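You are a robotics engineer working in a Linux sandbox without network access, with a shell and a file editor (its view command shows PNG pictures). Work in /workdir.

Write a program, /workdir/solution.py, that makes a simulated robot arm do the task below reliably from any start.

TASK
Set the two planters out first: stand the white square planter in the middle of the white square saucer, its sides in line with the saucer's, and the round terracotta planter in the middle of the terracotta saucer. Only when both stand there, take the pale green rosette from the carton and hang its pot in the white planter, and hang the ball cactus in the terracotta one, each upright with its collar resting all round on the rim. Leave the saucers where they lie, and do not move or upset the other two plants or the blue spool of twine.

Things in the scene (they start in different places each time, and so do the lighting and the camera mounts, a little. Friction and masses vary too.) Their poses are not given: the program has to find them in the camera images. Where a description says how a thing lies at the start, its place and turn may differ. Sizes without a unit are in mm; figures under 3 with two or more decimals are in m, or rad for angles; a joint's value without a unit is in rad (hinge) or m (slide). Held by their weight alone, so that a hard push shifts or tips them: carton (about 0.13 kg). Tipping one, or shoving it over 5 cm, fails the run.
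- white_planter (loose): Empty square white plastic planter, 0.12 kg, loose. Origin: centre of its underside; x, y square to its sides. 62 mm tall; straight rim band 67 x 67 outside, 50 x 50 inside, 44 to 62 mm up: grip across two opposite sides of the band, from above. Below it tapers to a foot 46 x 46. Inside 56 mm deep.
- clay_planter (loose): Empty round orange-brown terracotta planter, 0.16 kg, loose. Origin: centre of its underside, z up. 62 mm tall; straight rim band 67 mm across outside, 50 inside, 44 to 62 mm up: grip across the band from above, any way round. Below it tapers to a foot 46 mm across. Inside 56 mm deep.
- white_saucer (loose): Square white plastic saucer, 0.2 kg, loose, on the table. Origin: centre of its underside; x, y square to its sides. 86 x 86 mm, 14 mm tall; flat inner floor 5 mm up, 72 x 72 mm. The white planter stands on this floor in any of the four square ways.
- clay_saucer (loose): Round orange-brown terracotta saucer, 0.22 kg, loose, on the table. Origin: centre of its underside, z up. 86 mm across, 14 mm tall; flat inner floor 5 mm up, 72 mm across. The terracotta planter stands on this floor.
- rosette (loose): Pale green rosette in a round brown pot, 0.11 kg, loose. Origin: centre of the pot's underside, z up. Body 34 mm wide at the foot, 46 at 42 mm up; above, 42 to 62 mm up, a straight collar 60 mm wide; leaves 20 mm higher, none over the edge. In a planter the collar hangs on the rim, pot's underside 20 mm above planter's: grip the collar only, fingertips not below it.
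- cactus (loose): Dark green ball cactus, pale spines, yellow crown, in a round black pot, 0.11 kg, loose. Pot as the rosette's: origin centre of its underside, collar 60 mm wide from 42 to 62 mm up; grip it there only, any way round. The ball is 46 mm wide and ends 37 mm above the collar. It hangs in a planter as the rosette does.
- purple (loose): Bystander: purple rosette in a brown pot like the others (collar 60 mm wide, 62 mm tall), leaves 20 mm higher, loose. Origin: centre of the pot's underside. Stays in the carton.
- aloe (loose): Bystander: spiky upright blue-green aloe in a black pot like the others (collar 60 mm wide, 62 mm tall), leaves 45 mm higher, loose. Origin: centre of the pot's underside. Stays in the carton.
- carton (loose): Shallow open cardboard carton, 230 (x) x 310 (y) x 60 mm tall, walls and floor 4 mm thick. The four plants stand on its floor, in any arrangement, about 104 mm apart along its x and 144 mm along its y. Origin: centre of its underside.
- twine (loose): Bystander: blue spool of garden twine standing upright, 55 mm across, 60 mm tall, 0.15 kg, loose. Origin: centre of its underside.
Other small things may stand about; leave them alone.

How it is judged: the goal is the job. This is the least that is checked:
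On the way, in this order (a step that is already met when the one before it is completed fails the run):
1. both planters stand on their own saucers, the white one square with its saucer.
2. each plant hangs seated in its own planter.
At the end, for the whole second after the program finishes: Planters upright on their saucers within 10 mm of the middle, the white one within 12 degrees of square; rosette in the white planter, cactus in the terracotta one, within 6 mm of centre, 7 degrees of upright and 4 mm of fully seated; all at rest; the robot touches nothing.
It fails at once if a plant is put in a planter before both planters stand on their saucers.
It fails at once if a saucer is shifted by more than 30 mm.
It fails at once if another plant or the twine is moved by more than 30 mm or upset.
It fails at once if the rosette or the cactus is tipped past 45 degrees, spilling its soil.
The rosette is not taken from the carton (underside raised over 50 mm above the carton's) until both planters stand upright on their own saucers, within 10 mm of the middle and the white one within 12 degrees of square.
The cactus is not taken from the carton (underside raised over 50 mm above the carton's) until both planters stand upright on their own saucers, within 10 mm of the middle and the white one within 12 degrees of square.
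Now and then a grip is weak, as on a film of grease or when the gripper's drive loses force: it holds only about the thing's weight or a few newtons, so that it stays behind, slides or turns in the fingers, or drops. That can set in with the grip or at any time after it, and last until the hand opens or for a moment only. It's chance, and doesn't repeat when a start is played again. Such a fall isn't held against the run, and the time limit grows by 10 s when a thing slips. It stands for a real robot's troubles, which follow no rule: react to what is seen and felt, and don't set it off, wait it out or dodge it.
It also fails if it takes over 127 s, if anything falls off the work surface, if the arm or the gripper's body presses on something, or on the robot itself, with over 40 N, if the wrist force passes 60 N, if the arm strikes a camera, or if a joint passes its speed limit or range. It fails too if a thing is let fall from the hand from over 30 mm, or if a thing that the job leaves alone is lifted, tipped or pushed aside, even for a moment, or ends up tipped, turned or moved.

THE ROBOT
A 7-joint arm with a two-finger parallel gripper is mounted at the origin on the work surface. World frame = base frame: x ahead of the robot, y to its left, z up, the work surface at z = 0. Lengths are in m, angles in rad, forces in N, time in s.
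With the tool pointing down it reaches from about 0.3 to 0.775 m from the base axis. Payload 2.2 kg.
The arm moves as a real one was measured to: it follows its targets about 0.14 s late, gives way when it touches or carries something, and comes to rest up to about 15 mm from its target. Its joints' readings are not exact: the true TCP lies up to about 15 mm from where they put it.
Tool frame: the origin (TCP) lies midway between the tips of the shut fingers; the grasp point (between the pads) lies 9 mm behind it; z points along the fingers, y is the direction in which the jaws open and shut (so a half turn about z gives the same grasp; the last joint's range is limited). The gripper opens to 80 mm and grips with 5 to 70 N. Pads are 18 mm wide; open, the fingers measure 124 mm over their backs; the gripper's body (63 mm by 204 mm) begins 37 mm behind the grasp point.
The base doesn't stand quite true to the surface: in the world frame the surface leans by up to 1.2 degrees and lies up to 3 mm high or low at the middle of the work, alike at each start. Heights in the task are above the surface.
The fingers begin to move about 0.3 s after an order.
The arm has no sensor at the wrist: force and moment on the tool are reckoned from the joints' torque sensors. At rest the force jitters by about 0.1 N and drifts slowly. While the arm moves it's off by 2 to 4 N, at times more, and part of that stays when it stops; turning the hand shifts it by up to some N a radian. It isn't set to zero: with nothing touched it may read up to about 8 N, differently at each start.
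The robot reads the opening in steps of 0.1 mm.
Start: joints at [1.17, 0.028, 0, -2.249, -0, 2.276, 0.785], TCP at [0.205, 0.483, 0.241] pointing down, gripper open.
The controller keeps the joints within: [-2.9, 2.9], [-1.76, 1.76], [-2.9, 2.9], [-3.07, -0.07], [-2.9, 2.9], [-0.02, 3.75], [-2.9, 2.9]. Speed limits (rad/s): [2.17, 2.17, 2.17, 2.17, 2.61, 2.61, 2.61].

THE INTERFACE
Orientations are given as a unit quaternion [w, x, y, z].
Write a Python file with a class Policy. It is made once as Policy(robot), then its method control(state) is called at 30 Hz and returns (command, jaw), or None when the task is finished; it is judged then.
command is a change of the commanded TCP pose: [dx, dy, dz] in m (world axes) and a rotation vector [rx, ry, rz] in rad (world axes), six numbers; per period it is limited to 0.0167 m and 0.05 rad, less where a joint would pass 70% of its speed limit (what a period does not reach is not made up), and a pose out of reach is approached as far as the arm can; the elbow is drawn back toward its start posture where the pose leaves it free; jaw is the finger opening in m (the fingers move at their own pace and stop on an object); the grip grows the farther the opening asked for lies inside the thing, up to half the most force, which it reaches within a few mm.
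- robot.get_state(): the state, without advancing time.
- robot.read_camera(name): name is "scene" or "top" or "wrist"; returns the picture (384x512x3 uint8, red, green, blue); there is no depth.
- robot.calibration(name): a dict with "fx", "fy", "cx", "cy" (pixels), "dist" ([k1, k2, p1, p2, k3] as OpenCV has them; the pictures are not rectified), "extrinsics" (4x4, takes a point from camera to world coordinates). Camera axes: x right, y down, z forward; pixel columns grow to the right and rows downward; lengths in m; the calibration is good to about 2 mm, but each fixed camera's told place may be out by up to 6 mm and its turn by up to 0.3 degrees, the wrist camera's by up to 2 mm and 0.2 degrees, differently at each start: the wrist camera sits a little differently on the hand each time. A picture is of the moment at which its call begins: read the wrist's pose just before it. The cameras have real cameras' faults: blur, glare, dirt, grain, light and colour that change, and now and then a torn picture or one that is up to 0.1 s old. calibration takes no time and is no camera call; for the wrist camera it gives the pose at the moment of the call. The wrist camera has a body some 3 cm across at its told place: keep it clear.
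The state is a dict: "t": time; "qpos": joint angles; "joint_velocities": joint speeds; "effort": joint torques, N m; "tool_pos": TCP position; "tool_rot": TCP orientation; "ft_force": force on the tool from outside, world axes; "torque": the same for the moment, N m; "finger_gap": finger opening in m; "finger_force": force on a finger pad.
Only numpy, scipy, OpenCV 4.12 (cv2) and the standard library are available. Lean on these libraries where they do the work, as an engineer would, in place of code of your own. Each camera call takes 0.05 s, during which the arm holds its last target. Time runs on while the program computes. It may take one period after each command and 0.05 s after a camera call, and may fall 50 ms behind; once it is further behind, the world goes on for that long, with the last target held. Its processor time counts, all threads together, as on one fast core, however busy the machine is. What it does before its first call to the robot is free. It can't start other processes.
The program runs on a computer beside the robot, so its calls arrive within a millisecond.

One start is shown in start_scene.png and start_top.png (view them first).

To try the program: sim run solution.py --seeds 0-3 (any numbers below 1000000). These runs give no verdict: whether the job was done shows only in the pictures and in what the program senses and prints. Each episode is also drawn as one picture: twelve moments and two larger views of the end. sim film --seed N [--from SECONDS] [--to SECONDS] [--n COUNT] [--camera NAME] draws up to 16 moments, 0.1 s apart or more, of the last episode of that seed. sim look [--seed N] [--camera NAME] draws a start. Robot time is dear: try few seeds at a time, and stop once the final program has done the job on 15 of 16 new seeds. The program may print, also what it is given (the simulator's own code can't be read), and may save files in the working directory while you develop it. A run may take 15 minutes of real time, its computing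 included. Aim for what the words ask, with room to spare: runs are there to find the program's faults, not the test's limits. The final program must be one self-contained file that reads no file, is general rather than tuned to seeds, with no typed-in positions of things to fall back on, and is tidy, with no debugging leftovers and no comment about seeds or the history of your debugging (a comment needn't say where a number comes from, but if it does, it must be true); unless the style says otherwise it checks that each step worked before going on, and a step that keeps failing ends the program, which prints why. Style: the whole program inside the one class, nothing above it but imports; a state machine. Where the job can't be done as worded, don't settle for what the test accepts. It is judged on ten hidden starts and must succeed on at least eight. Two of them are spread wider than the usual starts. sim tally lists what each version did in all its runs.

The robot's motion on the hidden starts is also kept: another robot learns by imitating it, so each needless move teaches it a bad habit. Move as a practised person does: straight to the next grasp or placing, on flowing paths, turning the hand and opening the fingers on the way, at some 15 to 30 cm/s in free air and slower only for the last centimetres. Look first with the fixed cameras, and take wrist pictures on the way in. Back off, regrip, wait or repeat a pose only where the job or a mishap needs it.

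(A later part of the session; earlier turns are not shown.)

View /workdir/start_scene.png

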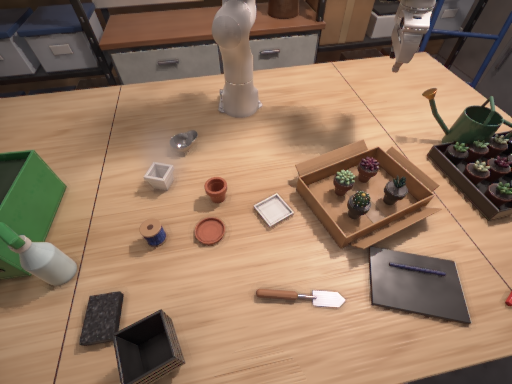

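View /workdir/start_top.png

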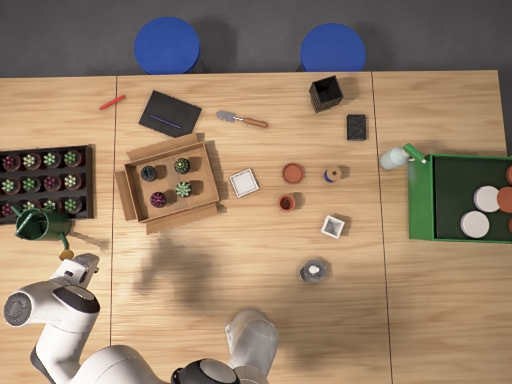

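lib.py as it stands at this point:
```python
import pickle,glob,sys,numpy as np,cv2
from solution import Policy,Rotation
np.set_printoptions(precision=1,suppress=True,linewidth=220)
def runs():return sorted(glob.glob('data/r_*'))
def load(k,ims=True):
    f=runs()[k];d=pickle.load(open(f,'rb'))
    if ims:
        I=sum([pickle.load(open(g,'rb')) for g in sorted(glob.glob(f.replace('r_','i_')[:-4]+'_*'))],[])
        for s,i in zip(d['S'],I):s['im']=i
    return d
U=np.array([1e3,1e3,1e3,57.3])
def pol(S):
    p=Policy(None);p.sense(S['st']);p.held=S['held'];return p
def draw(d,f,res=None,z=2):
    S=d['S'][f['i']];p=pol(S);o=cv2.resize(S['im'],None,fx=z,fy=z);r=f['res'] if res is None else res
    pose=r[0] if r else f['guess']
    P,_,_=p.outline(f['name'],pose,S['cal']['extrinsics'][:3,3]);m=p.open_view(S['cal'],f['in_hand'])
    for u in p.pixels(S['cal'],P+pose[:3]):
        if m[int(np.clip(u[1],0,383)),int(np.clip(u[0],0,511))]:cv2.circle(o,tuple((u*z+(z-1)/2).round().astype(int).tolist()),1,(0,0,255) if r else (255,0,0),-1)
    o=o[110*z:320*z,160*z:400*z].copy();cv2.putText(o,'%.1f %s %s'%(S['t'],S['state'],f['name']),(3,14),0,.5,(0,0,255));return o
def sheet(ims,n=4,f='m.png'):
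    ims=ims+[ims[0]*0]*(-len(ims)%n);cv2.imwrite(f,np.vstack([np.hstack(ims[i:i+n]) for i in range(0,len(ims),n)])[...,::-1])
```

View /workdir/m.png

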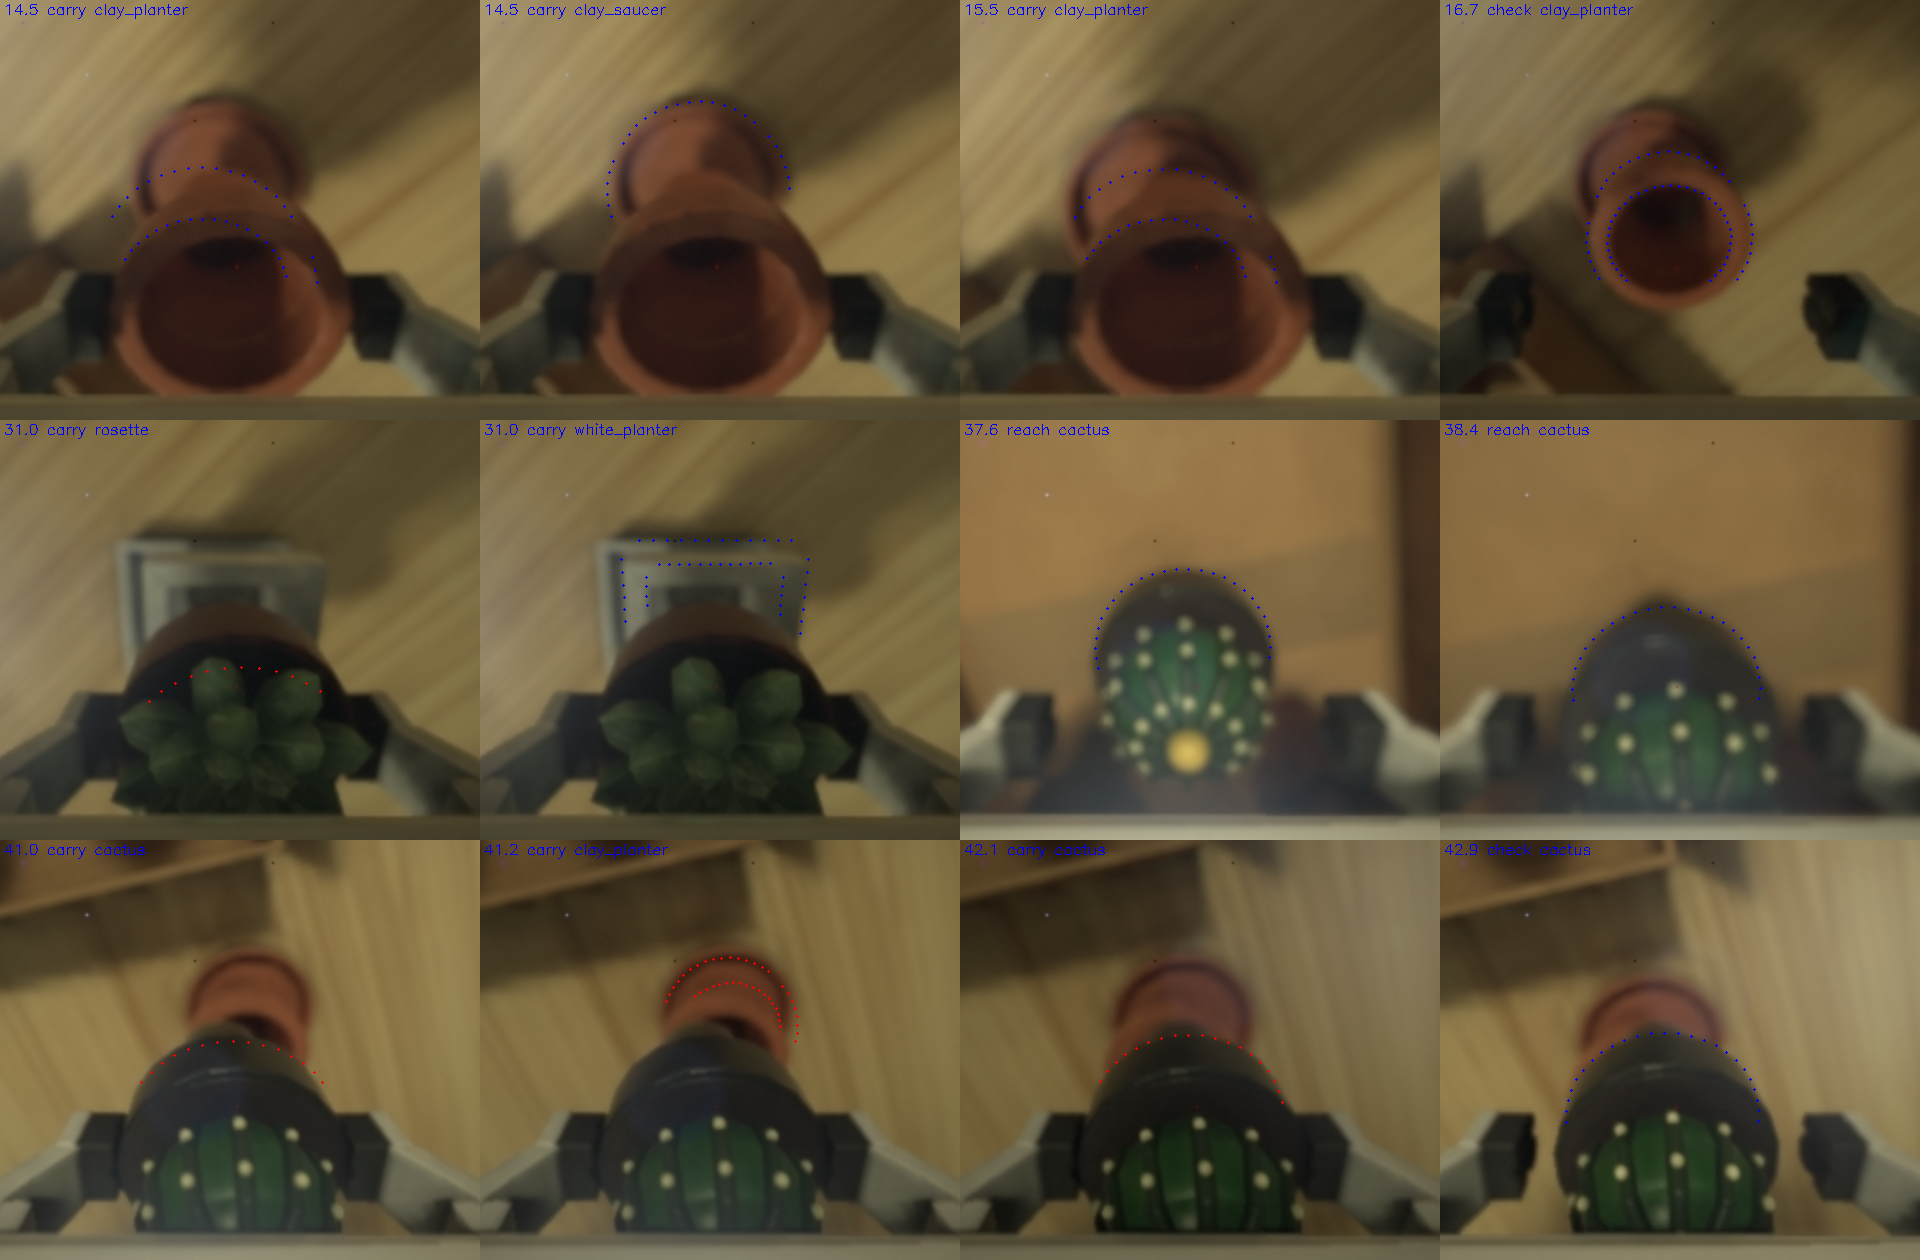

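```bash
cd /workdir; cat > fg.py <<'E'
from lib import *
d0=pickle.load(open(sorted(glob.glob('data/p1*'))[-1],'rb'))
P=[dict(st=p[1],cal=p[2],im=p[3],held=None) for p in d0['pics'] if p[0]=='white_saucer'][:1]
for k in(0,1):P.append(load(k)['S'][1])
ims=[]
for S in P:
    p=pol(S);E=S['cal']['extrinsics'];print(p.rot.inv().apply(E[:3,3]-p.tcp)*1e3,np.degrees((p.rot.inv()*Rotation.from_matrix(E[:3,:3])).as_euler('ZYX')),S['cal']['fx'],S['cal']['cx'],S['cal']['cy'],p.gap)
    z=8;o=cv2.resize((255*(S['im'][228:298,160:395]/255)**.7).astype('u1'),None,fx=z,fy=z,interpolation=2)
    for s in(-1,1):
        for y in(0,.012):
            q=p.pixels(S['cal'],p.rot.apply([(x,s*(p.gap/2+y),zz) for x,zz in((.009,0),(-.009,0),(-.009,-.018),(.009,-.018))])+p.tcp)
            cv2.polylines(o,[((q-[160,228])*z+z/2).astype('i4')],True,(255,0,0) if y else (0,255,0))
    ims.append(o[:, :])
sheet(ims,1)
E
python3 fg.py
```

View /workdir/m.png

```text
[ 68.   -8.2 -92.2] [ 90.1   0.  -18.6] 185.52830313014823 260.991136738056 192.44260296540364 0.07995
[ 68.   -8.1 -92.2] [ 90.1   0.  -18.6] 185.52830313014823 260.991136738056 192.44260296540364 0.07995
[ 68.   -8.1 -92.2] [ 90.1   0.  -18.6] 185.52830313014823 260.991136738056 192.44260296540364 0.07995
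```

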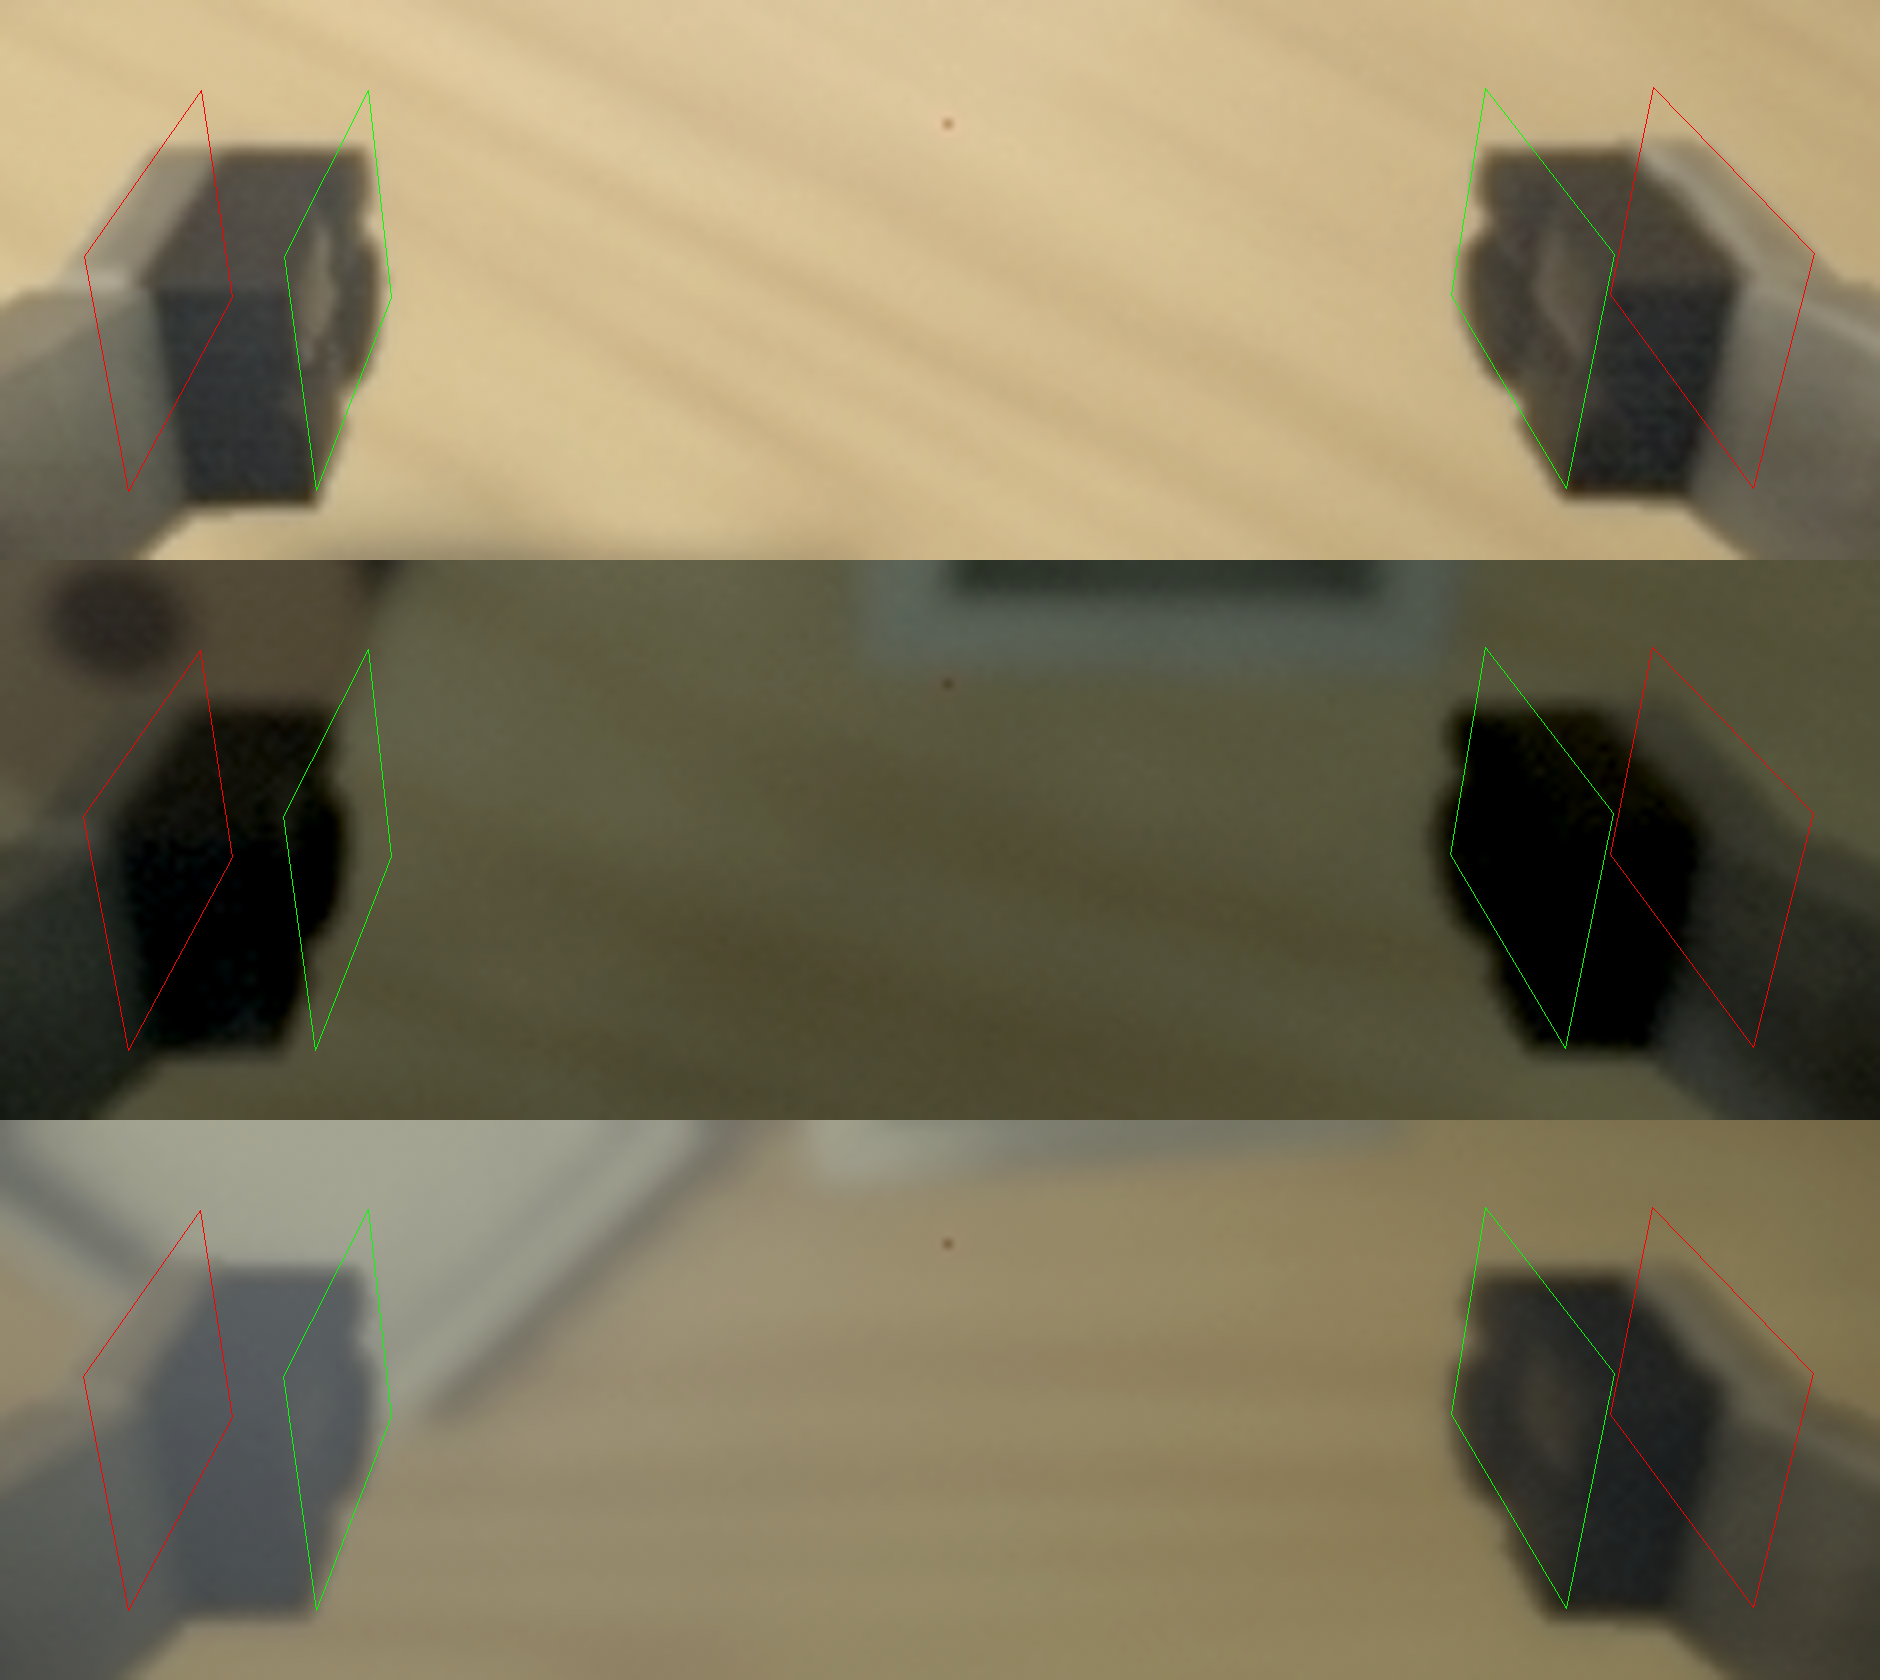

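```bash
cd /workdir; (for s in $(seq 0 39); do f=$(sim look --seed $s --camera wrist | awk '{print $2}'); mv $f looks/wrist_$s.png; done) 
cat > dyn.py <<'E'
from lib import *
np.set_printoptions(precision=2)
DH=[(0,.333,0),(0,0,-1),(0,.316,1),(.0825,0,1),(-.0825,.384,-1),(0,0,1),(.088,0,1)]
def fk(q):
    T=np.eye(4);Z=[];O=[]
    for (a,d,k),t in zip(DH,q):
        ca,sa=(1,0) if k==0 else (0,k);c,s=np.cos(t),np.sin(t)
        T=T@[[c,-s,0,a],[s*ca,c*ca,-sa,-sa*d],[s*sa,c*sa,ca,ca*d],[0,0,0,1]];Z.append(T[:3,2]);O.append(T[:3,3])
    p=T[:3,3]+T[:3,2]*(.107+.1124);return p,np.c_[np.cross(Z,p-np.array(O)),Z].T
def prep(k):
    L=load(k,False)['L'][:-1];t=np.array([l['st']['t'] for l in L]);q=np.array([l['st']['qpos'] for l in L]);qd=np.array([l['st']['joint_velocities'] for l in L])
    p=np.array([l['st']['tool_pos'] for l in L]);R=Rotation.from_quat([l['st']['tool_rot'] for l in L],scalar_first=True)
    c=p[0]+np.cumsum([l['c'][0][:3] for l in L],0);Rc=[R[0]]
    for l in L:Rc.append(Rotation.from_rotvec(l['c'][0][3:])*Rc[-1])
    ok=np.array([l['state'] in('reach','check','carry','search') and not(l['state']=='carry' and l['rest'] is not None) for l in L])
    # time at which each command takes effect
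    te=np.r_[t[1:]-1/30,t[-1]]
    return t,te,q,qd,p,R,c,Rotation.concatenate(Rc[1:]),ok,np.array([fk(x)[1] for x in q])
if __name__=='__main__':
  from scipy.spatial.transform import Slerp
  for k in map(int,sys.argv[1:]):
    t,te,q,qd,p,R,c,Rc,ok,J=prep(k);print((fk(q[50])[0]-p[50])*1e3)
    for dl in(.06,.1,.14):
      tt=np.clip(t-dl-1/60,te[0],te[-1]);E=np.c_[np.array([np.interp(tt,te,x) for x in c.T]).T-p,(Slerp(te,Rc)(tt)*R.inv()).as_rotvec()*.3]
      for w in(.0003,.001,.003,.01):
        s=np.zeros_like(q)
        for i in range(1,len(q)):
            dq=q[i]-q[i-1];s[i]=np.sign(dq)+(s[i-1]-np.sign(dq))*np.exp(-abs(dq)/w)
        Jw=J*np.array([1,1,1,.3,.3,.3])[:,None];A=np.concatenate([Jw*qd[:,None],Jw*s[:,None],Jw],2)[ok].reshape(-1,21)
        x=np.linalg.lstsq(A,E[ok].ravel(),rcond=None)[0];r=(E[ok].ravel()-A@x).reshape(-1,6)
        x0=np.linalg.lstsq(A[:,np.r_[:7,14:21]],E[ok].ravel(),rcond=None)[0];r0=(E[ok].ravel()-A[:,np.r_[:7,14:21]]@x0).reshape(-1,6)
        print(dl,w,r0.std(0)[:3]*1e3,r.std(0)*1e3,'lag',x[:7],'fric',x[7:14]*1e3)
E
python3 dyn.py 0 1
```

```text
[ 0.   0.  -0.2]
0.06 0.0003 [4.94 3.53 6.24] [4.45 3.25 5.84 2.62 2.74 2.35] lag [0.08 0.15 0.1  0.15 0.08 0.19 0.09] fric [ 2.61  5.6   0.36  6.02 16.11  6.76 14.44]
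0.06 0.001 [4.94 3.53 6.24] [4.46 3.29 5.96 2.6  2.81 2.37] lag [0.08 0.15 0.1  0.15 0.09 0.19 0.09] fric [ 1.96  4.92 -0.73  5.6  14.27  6.33 13.52]
0.06 0.003 [4.94 3.53 6.24] [4.49 3.29 6.09 2.71 2.86 2.38] lag [0.08 0.15 0.11 0.15 0.1  0.19 0.1 ] fric [ 1.19  3.55 -1.84  4.6  12.24  6.5  12.52]
0.06 0.01 [4.94 3.53 6.24] [4.59 3.31 6.21 2.85 2.89 2.42] lag [0.09 0.16 0.12 0.16 0.11 0.19 0.1 ] fric [-0.09  0.32 -3.27  1.95 10.3   6.38 11.72]
0.1 0.0003 [4.49 3.03 5.05] [3.92 2.7  4.83 2.41 2.42 2.61] lag [0.04 0.11 0.06 0.11 0.04 0.15 0.05] fric [ 2.55  4.45  0.56  5.33 16.95  6.37 14.91]
0.1 0.001 [4.49 3.03 5.05] [3.95 2.72 4.87 2.38 2.51 2.62] lag [0.04 0.11 0.06 0.11 0.05 0.15 0.06] fric [ 2.16  4.31 -0.26  5.14 15.13  6.03 14.24]
0.1 0.003 [4.49 3.03 5.05] [4.   2.73 4.93 2.48 2.58 2.62] lag [0.04 0.12 0.06 0.12 0.06 0.15 0.06] fric [ 1.63  3.62 -1.18  4.46 12.98  6.38 13.44]
0.1 0.01 [4.49 3.03 5.05] [4.13 2.77 5.05 2.63 2.61 2.64] lag [0.05 0.12 0.07 0.12 0.07 0.15 0.06] fric [ 0.62  1.33 -2.49  2.33 10.94  6.59 12.92]
0.14 0.0003 [4.34 2.83 4.35] [3.68 2.47 4.31 2.28 2.17 2.6 ] lag [ 0.    0.08  0.01  0.08 -0.    0.11  0.02] fric [ 2.53  3.42  0.76  4.92 17.17  6.27 15.01]
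0.14 0.001 [4.34 2.83 4.35] [3.73 2.47 4.26 2.23 2.27 2.61] lag [0.   0.08 0.02 0.08 0.01 0.11 0.02] fric [ 2.31  3.71  0.12  4.93 15.42  6.02 14.51]
0.14 0.003 [4.34 2.83 4.35] [3.8  2.49 4.27 2.33 2.33 2.6 ] lag [0.   0.08 0.02 0.08 0.02 0.11 0.02] fric [ 1.95  3.54 -0.65  4.46 13.3   6.49 13.89]
0.14 0.01 [4.34 2.83 4.35] [3.96 2.55 4.35 2.48 2.38 2.59] lag [0.01 0.08 0.03 0.08 0.03 0.11 0.02] fric [ 1.15  2.12 -1.84  2.74 11.29  6.99 13.64]
[ 0.   0.  -0.2]
0.06 0.0003 [4.49 3.41 5.72] [4.1  2.97 5.22 2.71 2.62 2.41] lag [0.08 0.14 0.09 0.15 0.07 0.19 0.09] fric [ 2.12  5.86  1.06  4.57 20.71  8.69 16.85]
0.06 0.001 [4.49 3.41 5.72] [4.13 3.09 5.34 2.81 2.71 2.5 ] lag [0.08 0.14 0.1  0.15 0.08 0.2  0.1 ] fric [ 1.35  4.98 -0.11  3.89 18.8   7.53 14.42]
0.06 0.003 [4.49 3.41 5.72] [4.18 3.21 5.5  3.18 2.77 2.52] lag [0.08 0.15 0.1  0.15 0.1  0.2  0.1 ] fric [ 0.82  3.93 -1.07  3.18 15.47  6.87 11.71]
0.06 0.01 [4.49 3.41 5.72] [4.24 3.33 5.64 3.45 2.83 2.57] lag [0.09 0.15 0.11 0.15 0.11 0.2  0.1 ] fric [ 0.32  2.07 -2.1   1.69 14.57  6.44 10.96]
0.1 0.0003 [4.3  2.92 4.74] [3.84 2.39 4.31 2.58 2.29 2.55] lag [0.04 0.11 0.05 0.11 0.03 0.15 0.05] fric [ 2.13  5.35  1.16  4.34 20.54  8.77 17.11]
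0.1 0.001 [4.3  2.92 4.74] [3.88 2.49 4.35 2.66 2.41 2.63] lag [0.04 0.11 0.05 0.11 0.04 0.16 0.06] fric [ 1.49  4.91  0.07  3.88 18.78  7.79 14.87]
0.1 0.003 [4.3  2.92 4.74] [3.94 2.62 4.45 3.04 2.49 2.65] lag [0.05 0.11 0.06 0.11 0.06 0.16 0.06] fric [ 1.06  4.32 -0.86  3.45 15.52  7.31 12.3 ]
0.1 0.01 [4.3  2.92 4.74] [4.02 2.74 4.59 3.34 2.56 2.7 ] lag [0.05 0.11 0.06 0.12 0.07 0.16 0.06] fric [ 0.74  3.04 -1.82  2.35 14.68  7.17 11.87]
0.14 0.0003 [4.28 2.76 4.11] [3.76 2.18 3.81 2.48 2.01 2.57] lag [ 0.    0.07  0.    0.07 -0.01  0.11  0.01] fric [ 2.15  4.85  1.31  4.08 20.47  8.92 17.37]
0.14 0.001 [4.28 2.76 4.11] [3.82 2.26 3.78 2.54 2.13 2.65] lag [0.01 0.07 0.01 0.07 0.   0.11 0.02] fric [ 1.58  4.69  0.27  3.75 18.85  8.12 15.28]
0.14 0.003 [4.28 2.76 4.11] [3.88 2.38 3.8  2.94 2.23 2.67] lag [0.01 0.07 0.01 0.08 0.02 0.11 0.02] fric [ 1.2   4.5  -0.64  3.54 15.65  7.83 12.83]
0.14 0.01 [4.28 2.76 4.11] [3.97 2.49 3.86 3.24 2.34 2.72] lag [0.01 0.08 0.02 0.08 0.03 0.12 0.02] fric [ 1.02  3.84 -1.52  2.89 14.87  7.96 12.67]
```

```bash
cd /workdir; cat > dyn2.py <<'E'
from dyn import *
from scipy.spatial.transform import Slerp
from scipy.ndimage import gaussian_filter1d as gf
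for k in map(int,sys.argv[1:]):
    t,te,q,qd,p,R,c,Rc,ok,J=prep(k)
    T=np.arange(t[0],t[-1],.005);qdd=np.array([np.interp(t,T,gf(np.interp(T,t,x),8,order=1)/.005) for x in qd.T]).T
    W=np.array([1,1,1,.3,.3,.3])[:,None]
    for kx,kr in((400,15),(750,15),(750,30),(1500,30)):
     K=np.diag([40,30,50,25,35,25,10.])+np.einsum('nij,i,nik->njk',J,np.array([kx]*3+[kr]*3),J);G=W*J@np.linalg.inv(K)
     v=np.einsum('nij,nj->ni',J,qd);a=np.einsum('nij,nj->ni',J,qdd)
     for dl in(.0,.03,.06):
      tt=np.clip(t-dl-1/60,te[0],te[-1]);E=np.c_[np.array([np.interp(tt,te,x) for x in c.T]).T-p,(Slerp(te,Rc)(tt)*R.inv()).as_rotvec()*.3]
      for w in(.0005,):
        s=np.zeros_like(q)
        for i in range(1,len(q)):
            dq=q[i]-q[i-1];s[i]=np.sign(dq)+(s[i-1]-np.sign(dq))*np.exp(-abs(dq)/w)
        f=lambda u:(G@np.einsum('nij,ni->nj',J,u)[...,None])
        A=np.concatenate([G*qd[:,None],G*s[:,None],G,G*qdd[:,None],(W[:,0]*v)[...,None],f(v*[1,1,1,0,0,0]),f(v*[0,0,0,1,1,1]),f(a*[1,1,1,0,0,0])],2)[ok];A=A.reshape(-1,A.shape[2])
        x=np.linalg.lstsq(A,E[ok].ravel(),rcond=None)[0];r=(E[ok].ravel()-A@x).reshape(-1,6)
        print(kx,kr,dl,r.std(0)*1e3,'D',x[:7].round(1),'fric',x[7:14],x[-4:])
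E
python3 dyn2.py 0 1
```

```text
400 15 0.0 [3.01 2.45 3.95 1.92 2.61 2.68] D [0.  3.4 1.4 4.1 0.4 0.6 0.3] fric [0.92 1.13 0.2  0.7  1.   0.27 0.34] [ 0.13 -0.8   0.56  6.69]
400 15 0.03 [2.64 1.98 2.94 1.72 2.37 2.08] D [-1.1  3.5  0.5  3.7  0.1  0.4  0.2] fric [0.91 1.07 0.19 0.72 1.03 0.34 0.34] [ 0.11 -0.5   0.45  5.37]
400 15 0.06 [2.41 1.77 2.44 1.58 2.17 1.93] D [-2.1  3.7 -0.2  3.4 -0.3  0.2  0.1] fric [0.9  0.99 0.17 0.75 1.07 0.39 0.35] [ 0.08 -0.26  0.35  4.17]
750 15 0.0 [3.71 2.85 4.01 2.1  3.41 2.7 ] D [-3.4  3.4 -2.5  3.3 -0.1  0.2  0.1] fric [ 1.14  1.63 -0.06  0.62  1.02  0.28  0.34] [ 0.15  0.1   0.31 12.72]
750 15 0.03 [3.34 2.41 3.   1.98 3.16 2.11] D [-4.7  3.6 -3.3  2.9 -0.4 -0.1  0.1] fric [ 1.16  1.55 -0.05  0.67  1.05  0.35  0.34] [ 0.12  0.25  0.22 10.14]
750 15 0.06 [3.08 2.21 2.48 1.9  2.95 1.97] D [-5.7  4.  -3.9  2.5 -0.8 -0.3  0. ] fric [ 1.17  1.43 -0.05  0.73  1.09  0.41  0.35] [0.1  0.37 0.12 7.78]
750 30 0.0 [3.24 2.65 3.98 2.09 3.1  2.78] D [-3.3  4.1 -1.7  3.7 -0.4  0.1  0.2] fric [1.32 1.7  0.1  0.75 1.26 0.37 0.48] [ 0.14 -0.02  0.86 13.  ]
750 30 0.03 [2.88 2.2  2.97 1.94 2.86 2.1 ] D [-4.8  4.4 -2.6  3.3 -0.8 -0.2  0.2] fric [1.34 1.6  0.11 0.79 1.31 0.45 0.48] [ 0.12  0.16  0.66 10.41]
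750 30 0.06 [2.64 2.   2.46 1.85 2.65 1.91] D [-6.   4.7 -3.3  2.8 -1.3 -0.4  0.1] fric [1.34 1.47 0.11 0.85 1.36 0.52 0.5 ] [0.09 0.31 0.48 8.06]
1500 30 0.0 [4.53 3.21 4.08 2.27 3.58 2.77] D [-6.8  5.4 -8.7  1.5 -1.1  0.4  0.1] fric [ 1.52  2.62 -0.11  0.44  1.28  0.39  0.48] [ 0.15  0.35  0.43 25.71]
1500 30 0.03 [4.17 2.82 3.07 2.18 3.35 2.1 ] D [-8.3  5.9 -9.   1.1 -1.4  0.2  0.1] fric [ 1.57  2.49 -0.08  0.51  1.34  0.46  0.49] [ 0.13  0.41  0.27 20.41]
1500 30 0.06 [3.91 2.65 2.54 2.13 3.14 1.91] D [-9.6  6.5 -9.3  0.6 -1.8 -0.1  0. ] fric [ 1.6   2.31 -0.06  0.6   1.39  0.53  0.5 ] [ 0.1   0.46  0.11 15.58]
400 15 0.0 [3.01 2.36 3.48 2.14 2.29 2.3 ] D [4.1 4.6 0.5 3.9 0.2 0.8 0.3] fric [0.45 1.15 0.54 0.68 1.06 0.41 0.35] [ 0.12 -1.16  0.69  7.22]
400 15 0.03 [2.64 1.96 2.45 1.97 2.08 1.92] D [ 2.5  4.5 -0.4  3.6 -0.1  0.6  0.2] fric [0.45 1.12 0.48 0.71 1.1  0.45 0.35] [ 0.1  -0.82  0.59  5.79]
400 15 0.06 [2.39 1.8  1.94 1.84 1.91 1.78] D [ 1.1  4.5 -1.   3.3 -0.4  0.4  0.2] fric [0.44 1.07 0.43 0.74 1.15 0.49 0.36] [ 0.07 -0.53  0.5   4.47]
750 15 0.0 [3.54 2.61 3.61 2.21 2.99 2.3 ] D [ 1.2  5.1 -4.8  2.6 -0.2  0.5  0.2] fric [0.44 1.63 0.59 0.67 1.1  0.45 0.35] [ 0.14 -0.05  0.45 13.42]
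750 15 0.03 [3.2  2.19 2.58 2.06 2.81 1.94] D [-0.6  5.1 -5.8  2.3 -0.4  0.3  0.1] fric [0.46 1.59 0.54 0.72 1.15 0.5  0.36] [ 0.11  0.15  0.36 10.74]
750 15 0.06 [2.97 2.01 2.05 1.97 2.65 1.8 ] D [-2.2  5.2 -6.5  2.  -0.7  0.1  0. ] fric [0.46 1.52 0.5  0.76 1.2  0.54 0.37] [0.09 0.3  0.29 8.25]
750 30 0.0 [3.2  2.52 3.55 2.14 2.7  2.32] D [ 2.8  6.  -2.9  3.  -0.8  0.5  0.1] fric [0.47 1.69 0.71 0.76 1.3  0.55 0.49] [ 0.13 -0.32  1.12 13.83]
750 30 0.03 [2.85 2.13 2.53 1.98 2.52 1.89] D [ 0.7  5.9 -4.1  2.7 -1.1  0.3  0.1] fric [0.49 1.64 0.65 0.8  1.36 0.6  0.5 ] [ 0.11 -0.09  0.94 11.12]
750 30 0.06 [2.61 1.99 2.02 1.88 2.37 1.71] D [-1.1  6.  -4.8  2.4 -1.3  0.  -0. ] fric [0.48 1.57 0.6  0.85 1.42 0.64 0.51] [0.08 0.09 0.77 8.61]
1500 30 0.0 [4.17 2.85 3.77 2.18 3.22 2.31] D [ -1.4   8.8 -10.9  -0.1  -1.3   1.3   0. ] fric [0.37 2.5  0.76 0.53 1.41 0.6  0.5 ] [ 0.14  0.22  0.7  26.82]
1500 30 0.03 [3.88 2.44 2.75 2.07 3.06 1.87] D [ -3.4   9.  -12.   -0.4  -1.4   1.   -0. ] fric [0.4  2.45 0.74 0.58 1.47 0.65 0.51] [ 0.12  0.32  0.56 21.42]
1500 30 0.06 [3.69 2.26 2.24 2.01 2.92 1.7 ] D [ -5.1   9.2 -12.7  -0.7  -1.6   0.8  -0.1] fric [0.41 2.36 0.73 0.63 1.52 0.7  0.53] [ 0.09  0.4   0.44 16.4 ]
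```

```bash
cd /workdir; cat > dyn3.py <<'E'
from dyn import *
from scipy.spatial.transform import Slerp
from scipy.ndimage import gaussian_filter1d as gf
from scipy.optimize import least_squares
W=np.array([1,1,1,.3,.3,.3])[:,None]
DD=[prep(int(k)) for k in sys.argv[1:]]
def res(z,show=False):
  out=[]
  for t,te,q,qd,p,R,c,Rc,ok,J in DD:
    kx,kr,dl,w=np.exp(z[:4]);Kq=np.exp(z[4:11])
    T=np.arange(t[0],t[-1],.005);qdd=np.array([np.interp(t,T,gf(np.interp(T,t,x),8,order=1)/.005) for x in qd.T]).T
    K=np.diag(Kq)+np.einsum('nij,i,nik->njk',J,np.array([kx]*3+[kr]*3),J);G=W*J@np.linalg.inv(K)
    v=np.einsum('nij,nj->ni',J,qd);a=np.einsum('nij,nj->ni',J,qdd)
    tt=np.clip(t-dl-1/60,te[0],te[-1]);E=np.c_[np.array([np.interp(tt,te,x) for x in c.T]).T-p,(Slerp(te,Rc)(tt)*R.inv()).as_rotvec()*.3]
    s=np.zeros_like(q)
    for i in range(1,len(q)):
        dq=q[i]-q[i-1];s[i]=np.sign(dq)+(s[i-1]-np.sign(dq))*np.exp(-abs(dq)/w)
    f=lambda u:(G@np.einsum('nij,ni->nj',J,u)[...,None])
    A=np.concatenate([G*qd[:,None],G*s[:,None],G,G*qdd[:,None],(W[:,0]*v)[...,None],f(a*[1,1,1,0,0,0])],2)[ok];A=A.reshape(-1,A.shape[2])
    x=np.linalg.lstsq(A,E[ok].ravel(),rcond=None)[0];r=(E[ok].ravel()-A@x).reshape(-1,6);out.append(r.ravel()*1e3)
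    if show:print(r.std(0)*1e3,'D',x[:7].round(1),'fric',x[7:14],'const',x[14:21],x[-2:])
  return np.r_[np.concatenate(out),(z-z0)[4:]*10]
z0=np.log([400,15,.07,.0005,40,30,50,25,35,25,10])
res(z0,True);z=least_squares(res,z0,diff_step=1e-3,max_nfev=20).x;np.set_printoptions(precision=4);print(np.exp(z));np.set_printoptions(precision=2);res(z,True)
E
python3 dyn3.py 0 1
```

```text
[2.42 1.88 2.35 1.56 2.   2.16] D [-3.5  3.4 -0.5  3.  -0.2  0.   0.2] fric [0.9  0.96 0.14 0.75 1.11 0.42 0.35] const [-0.05 -1.06 -0.31  0.18  0.05  0.03  0.06] [0.08 3.81]
[2.47 1.94 1.94 1.78 1.75 2.09] D [-1.2  3.9 -1.9  2.8  0.   0.2  0.2] fric [0.42 1.04 0.39 0.74 1.21 0.51 0.37] const [ 0.07 -1.26 -0.05  0.25 -0.02  0.03  0.09] [0.07 4.08]
[295.4191   4.1321   0.0664   0.0001  27.3427  76.0734  74.4593   8.782   18.4833  56.1221   9.1868]
[1.65 1.55 2.22 1.51 1.23 2.23] D [0.9 7.4 3.6 2.3 0.4 1.8 0.4] fric [0.51 1.58 0.48 0.66 0.45 0.69 0.21] const [-0.02 -1.31 -0.25  0.21 -0.01 -0.04  0.05] [0.06 2.72]
[1.65 1.75 1.81 1.99 1.23 2.06] D [2.4 8.1 2.1 2.1 0.7 1.2 0.4] fric [0.33 1.73 0.88 0.57 0.46 0.89 0.24] const [ 0.08 -1.56  0.    0.26 -0.05 -0.06  0.08] [0.06 3.13]
```

```bash
cd /workdir; cat > fc.py <<'E'
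from lib import *
from scipy.optimize import least_squares
np.set_printoptions(precision=2)
d=pickle.load(open(glob.glob('data/p0*')[0],'rb'));p=Policy(None);p.sense(d['st']);cal=d['wrist_cal']
E=cal['extrinsics'];C=p.rot.inv().apply(E[:3,3]-p.tcp);Rc=p.rot.inv().as_matrix()@E[:3,:3];T=dict(cal,extrinsics=np.r_[np.c_[Rc,C],[[0,0,0,1]]])
def back(u,v,ax,val):
    r=Rc@[(160+u/8-.5-cal['cx'])/cal['fx'],(228+v/8-.5-cal['cy'])/cal['fy'],1];return (C+r*(val-C[ax])/r[ax])*1e3
for q in[(365,148),(366,200),(378,260),(377,320),(356,380),(338,420),(320,500)]:print(back(*q,1,-.04),back(*q,0,.008))
for q in[(1482,150),(1478,200),(1458,260),(1464,330),(1490,380),(1522,425),(1563,495)]:print(back(*q,1,.04))
print(back(230,148,0,.008),back(200,505,0,-.008),back(320,503,0,-.008),back(1570,497,0,-.008))
ims=[cv2.imread(f'looks/wrist_{s}.png')[228:298,160:395] for s in range(40)]
sheet([cv2.resize(i[...,::-1],None,fx=1.6,fy=1.6) for i in ims],5)
# cactus spines
for k,t0,t1 in((0,34,35.4),(0,37.7,38.6),(1,36.7,37.7)):
  d=load(k);A=[];B=[];obs=[]
  for f in d['F']:
    S=d['S'][f['i']]
    if f['name']!='cactus' or not t0<S['t']<t1 or not f['res']:continue
    cal=S['cal'];E=cal['extrinsics'];u=p.pixels(cal,f['res'][0][:3]+[0,0,.098])
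    g=cv2.GaussianBlur((cv2.medianBlur(S['im'],3)[...,0]/255.)**2.2,(0,0),.8);yy,xx=np.mgrid[:384,:512]
    dep=(f['res'][0][:3]+[0,0,.098]-E[:3,3])@E[:3,2];rp=185*.0075/dep
    for _ in range(3):
        m=np.hypot(xx-u[0],yy-u[1])<rp;w=(g>.5*g[m].max())*m;u=np.array([(w*xx).sum(),(w*yy).sum()])/w.sum()
    ray=lambda u:(lambda r:r/np.linalg.norm(r))(E[:3,:3]@[(u[0]-cal['cx'])/cal['fx'],(u[1]-cal['cy'])/cal['fy'],1])
    r=ray(u);M=np.eye(3)-np.outer(r,r);A.append(M);B.append(M@E[:3,3])
    pk=np.argwhere((g==cv2.dilate(g,np.ones((5,5))))&(g>1.3*cv2.blur(g,(11,11)))&(np.hypot(xx-u[0],yy-u[1])<185*.02/dep)&~m)[:,::-1].astype(float)
    for q in pk:
        x,y=q.astype(int);q+=[.5*(g[y,x-1]-g[y,x+1])/(g[y,x-1]-2*g[y,x]+g[y,x+1]),.5*(g[y-1,x]-g[y+1,x])/(g[y-1,x]-2*g[y,x]+g[y+1,x])]
    obs.append((E[:3,3],r,np.array([ray(q) for q in pk]),f['res'][0]))
  X=np.linalg.lstsq(np.vstack(A[1:]),np.hstack(B[1:]),rcond=None)[0];print('crown',X*1e3,'fit',np.array([o[3][2] for o in obs])*1e3)
  def rr(z):
    o=[]
    for c,r,R,_ in obs[1:]:
        x0=c+r*(X[2]-c[2])/r[2];P=c+R*((X[2]-z[1]-c[2])/R[:,2])[:,None]-x0;eye=(c-x0)[:2];keep=P[:,:2]@eye>-.004*np.linalg.norm(eye);o+=list((np.hypot(*P[keep,:2].T)-z[0])*1e3)
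    return np.array(o)
  s=least_squares(rr,[.0135,.006],loss='cauchy',f_scale=.4,x_scale=1e-3);print('ring r,dz',s.x*1e3,np.median(abs(s.fun)),len(s.fun))
E
python3 fc.py
```

View /workdir/m.png

```text
[  5.49 -40.    -1.94] [  8.   -38.72  -5.57]
[  1.85 -40.    -2.94] [  8.   -37.04 -11.24]
[ -4.12 -40.    -1.9 ] [  8.   -34.65 -17.08]
[ -8.08 -40.    -3.53] [  8.   -33.27 -22.29]
[ -8.53 -40.    -8.96] [  8.   -33.12 -26.95]
[ -8.16 -40.   -12.98] [  8.   -33.24 -29.8 ]
[-10.25 -40.   -17.54] [  8.   -32.57 -34.96]
[ 4.45 40.   -0.93]
[ 0.63 40.   -1.52]
[-5.71 40.   -0.13]
[-9.96 40.   -2.61]
[-10.34  40.    -7.18]
[ -9.72  40.   -11.99]
[ -9.74  40.   -17.8 ]
[  8.   -47.95  -5.54] [ -8.   -46.46 -20.05] [ -8.   -39.01 -19.92] [ -8.    39.28 -19.63]
crown [426.62 226.22 102.03] fit [3.78 3.56 3.14 3.28 2.88 6.82 1.98 3.24 3.01]
Traceback (most recent call last):
  File "/workdir/fc.py", line 36, in <module>
    s=least_squares(rr,[.0135,.006],loss='cauchy',f_scale=.4,x_scale=1e-3);print('ring r,dz',s.x*1e3,np.median(abs(s.fun)),len(s.fun))
ValueError: could not broadcast input array from shape (95,) into shape (55,)
```

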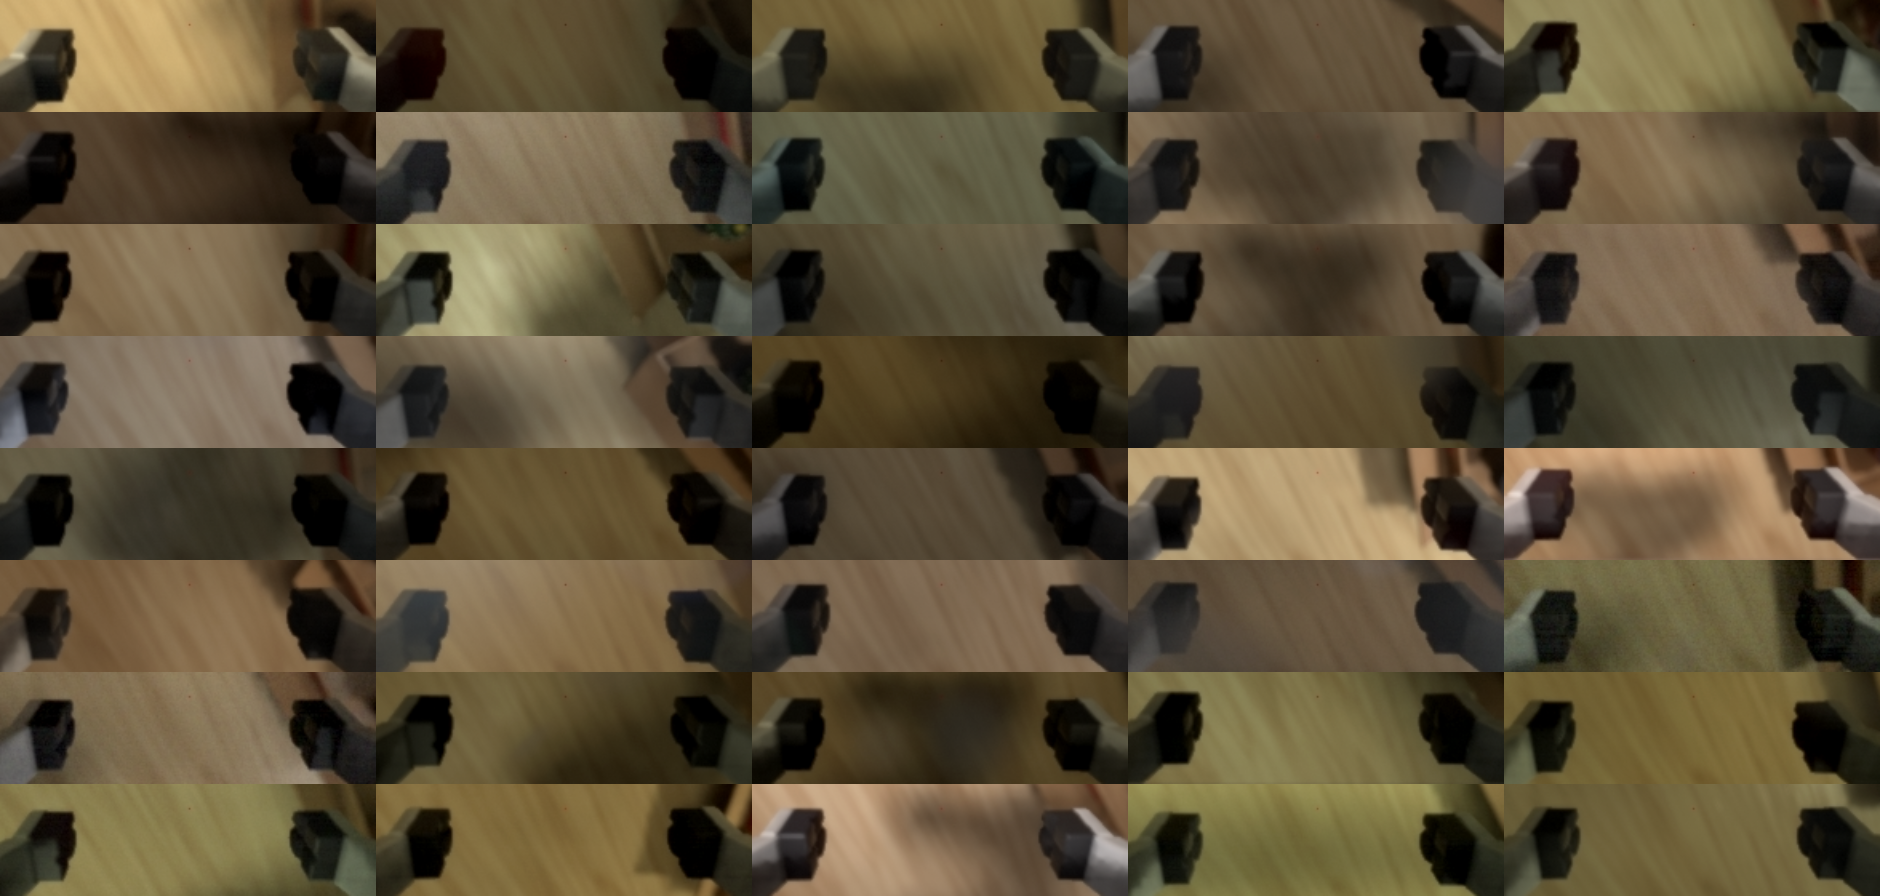

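```bash
cd /workdir; sed -i 's/keep=P\[:,:2\]@eye>-.004\*np.linalg.norm(eye)/Q=c+R*((X[2]-.005-c[2])\/R[:,2])[:,None]-x0;keep=Q[:,:2]@eye>-.004*np.linalg.norm(eye)/' fc.py; python3 fc.py | tail -6
cat > e1.py <<'E'
from lib import *
d=load(0,False);A=[];B=[]
for f in d['F']:
    S=d['S'][f['i']]
    if f['name']=='white_planter' and 7.7<S['t']<9.6 and f['res']:
        M=pol(S).rot.as_matrix()[:2,:2];A.append(np.c_[np.eye(2),M]);B.append(f['res'][0][:2])
x,r=np.linalg.lstsq(np.vstack(A),np.hstack(B),rcond=None)[:2];print(x*1e3,np.sqrt(r/len(B))*1e3)
E
python3 e1.py
```

```text
crown [426.62 226.22 102.03] fit [3.78 3.56 3.14 3.28 2.88 6.82 1.98 3.24 3.01]
ring r,dz [13.15  3.12] 0.45572322754395755 59
crown [427.6  227.95 102.61] fit [3.   3.05 3.18 3.01 2.85 4.64]
ring r,dz [13.4   1.72] 0.40055422830201703 36
crown [526.81 333.33 104.37] fit [ 0.74  0.55  3.98  4.16  4.71  5.44 -1.69]
ring r,dz [12.39  1.36] 0.11040454969560645 43
[ 534.7 -298.4   -1.5   -2.7] [0.4]
```

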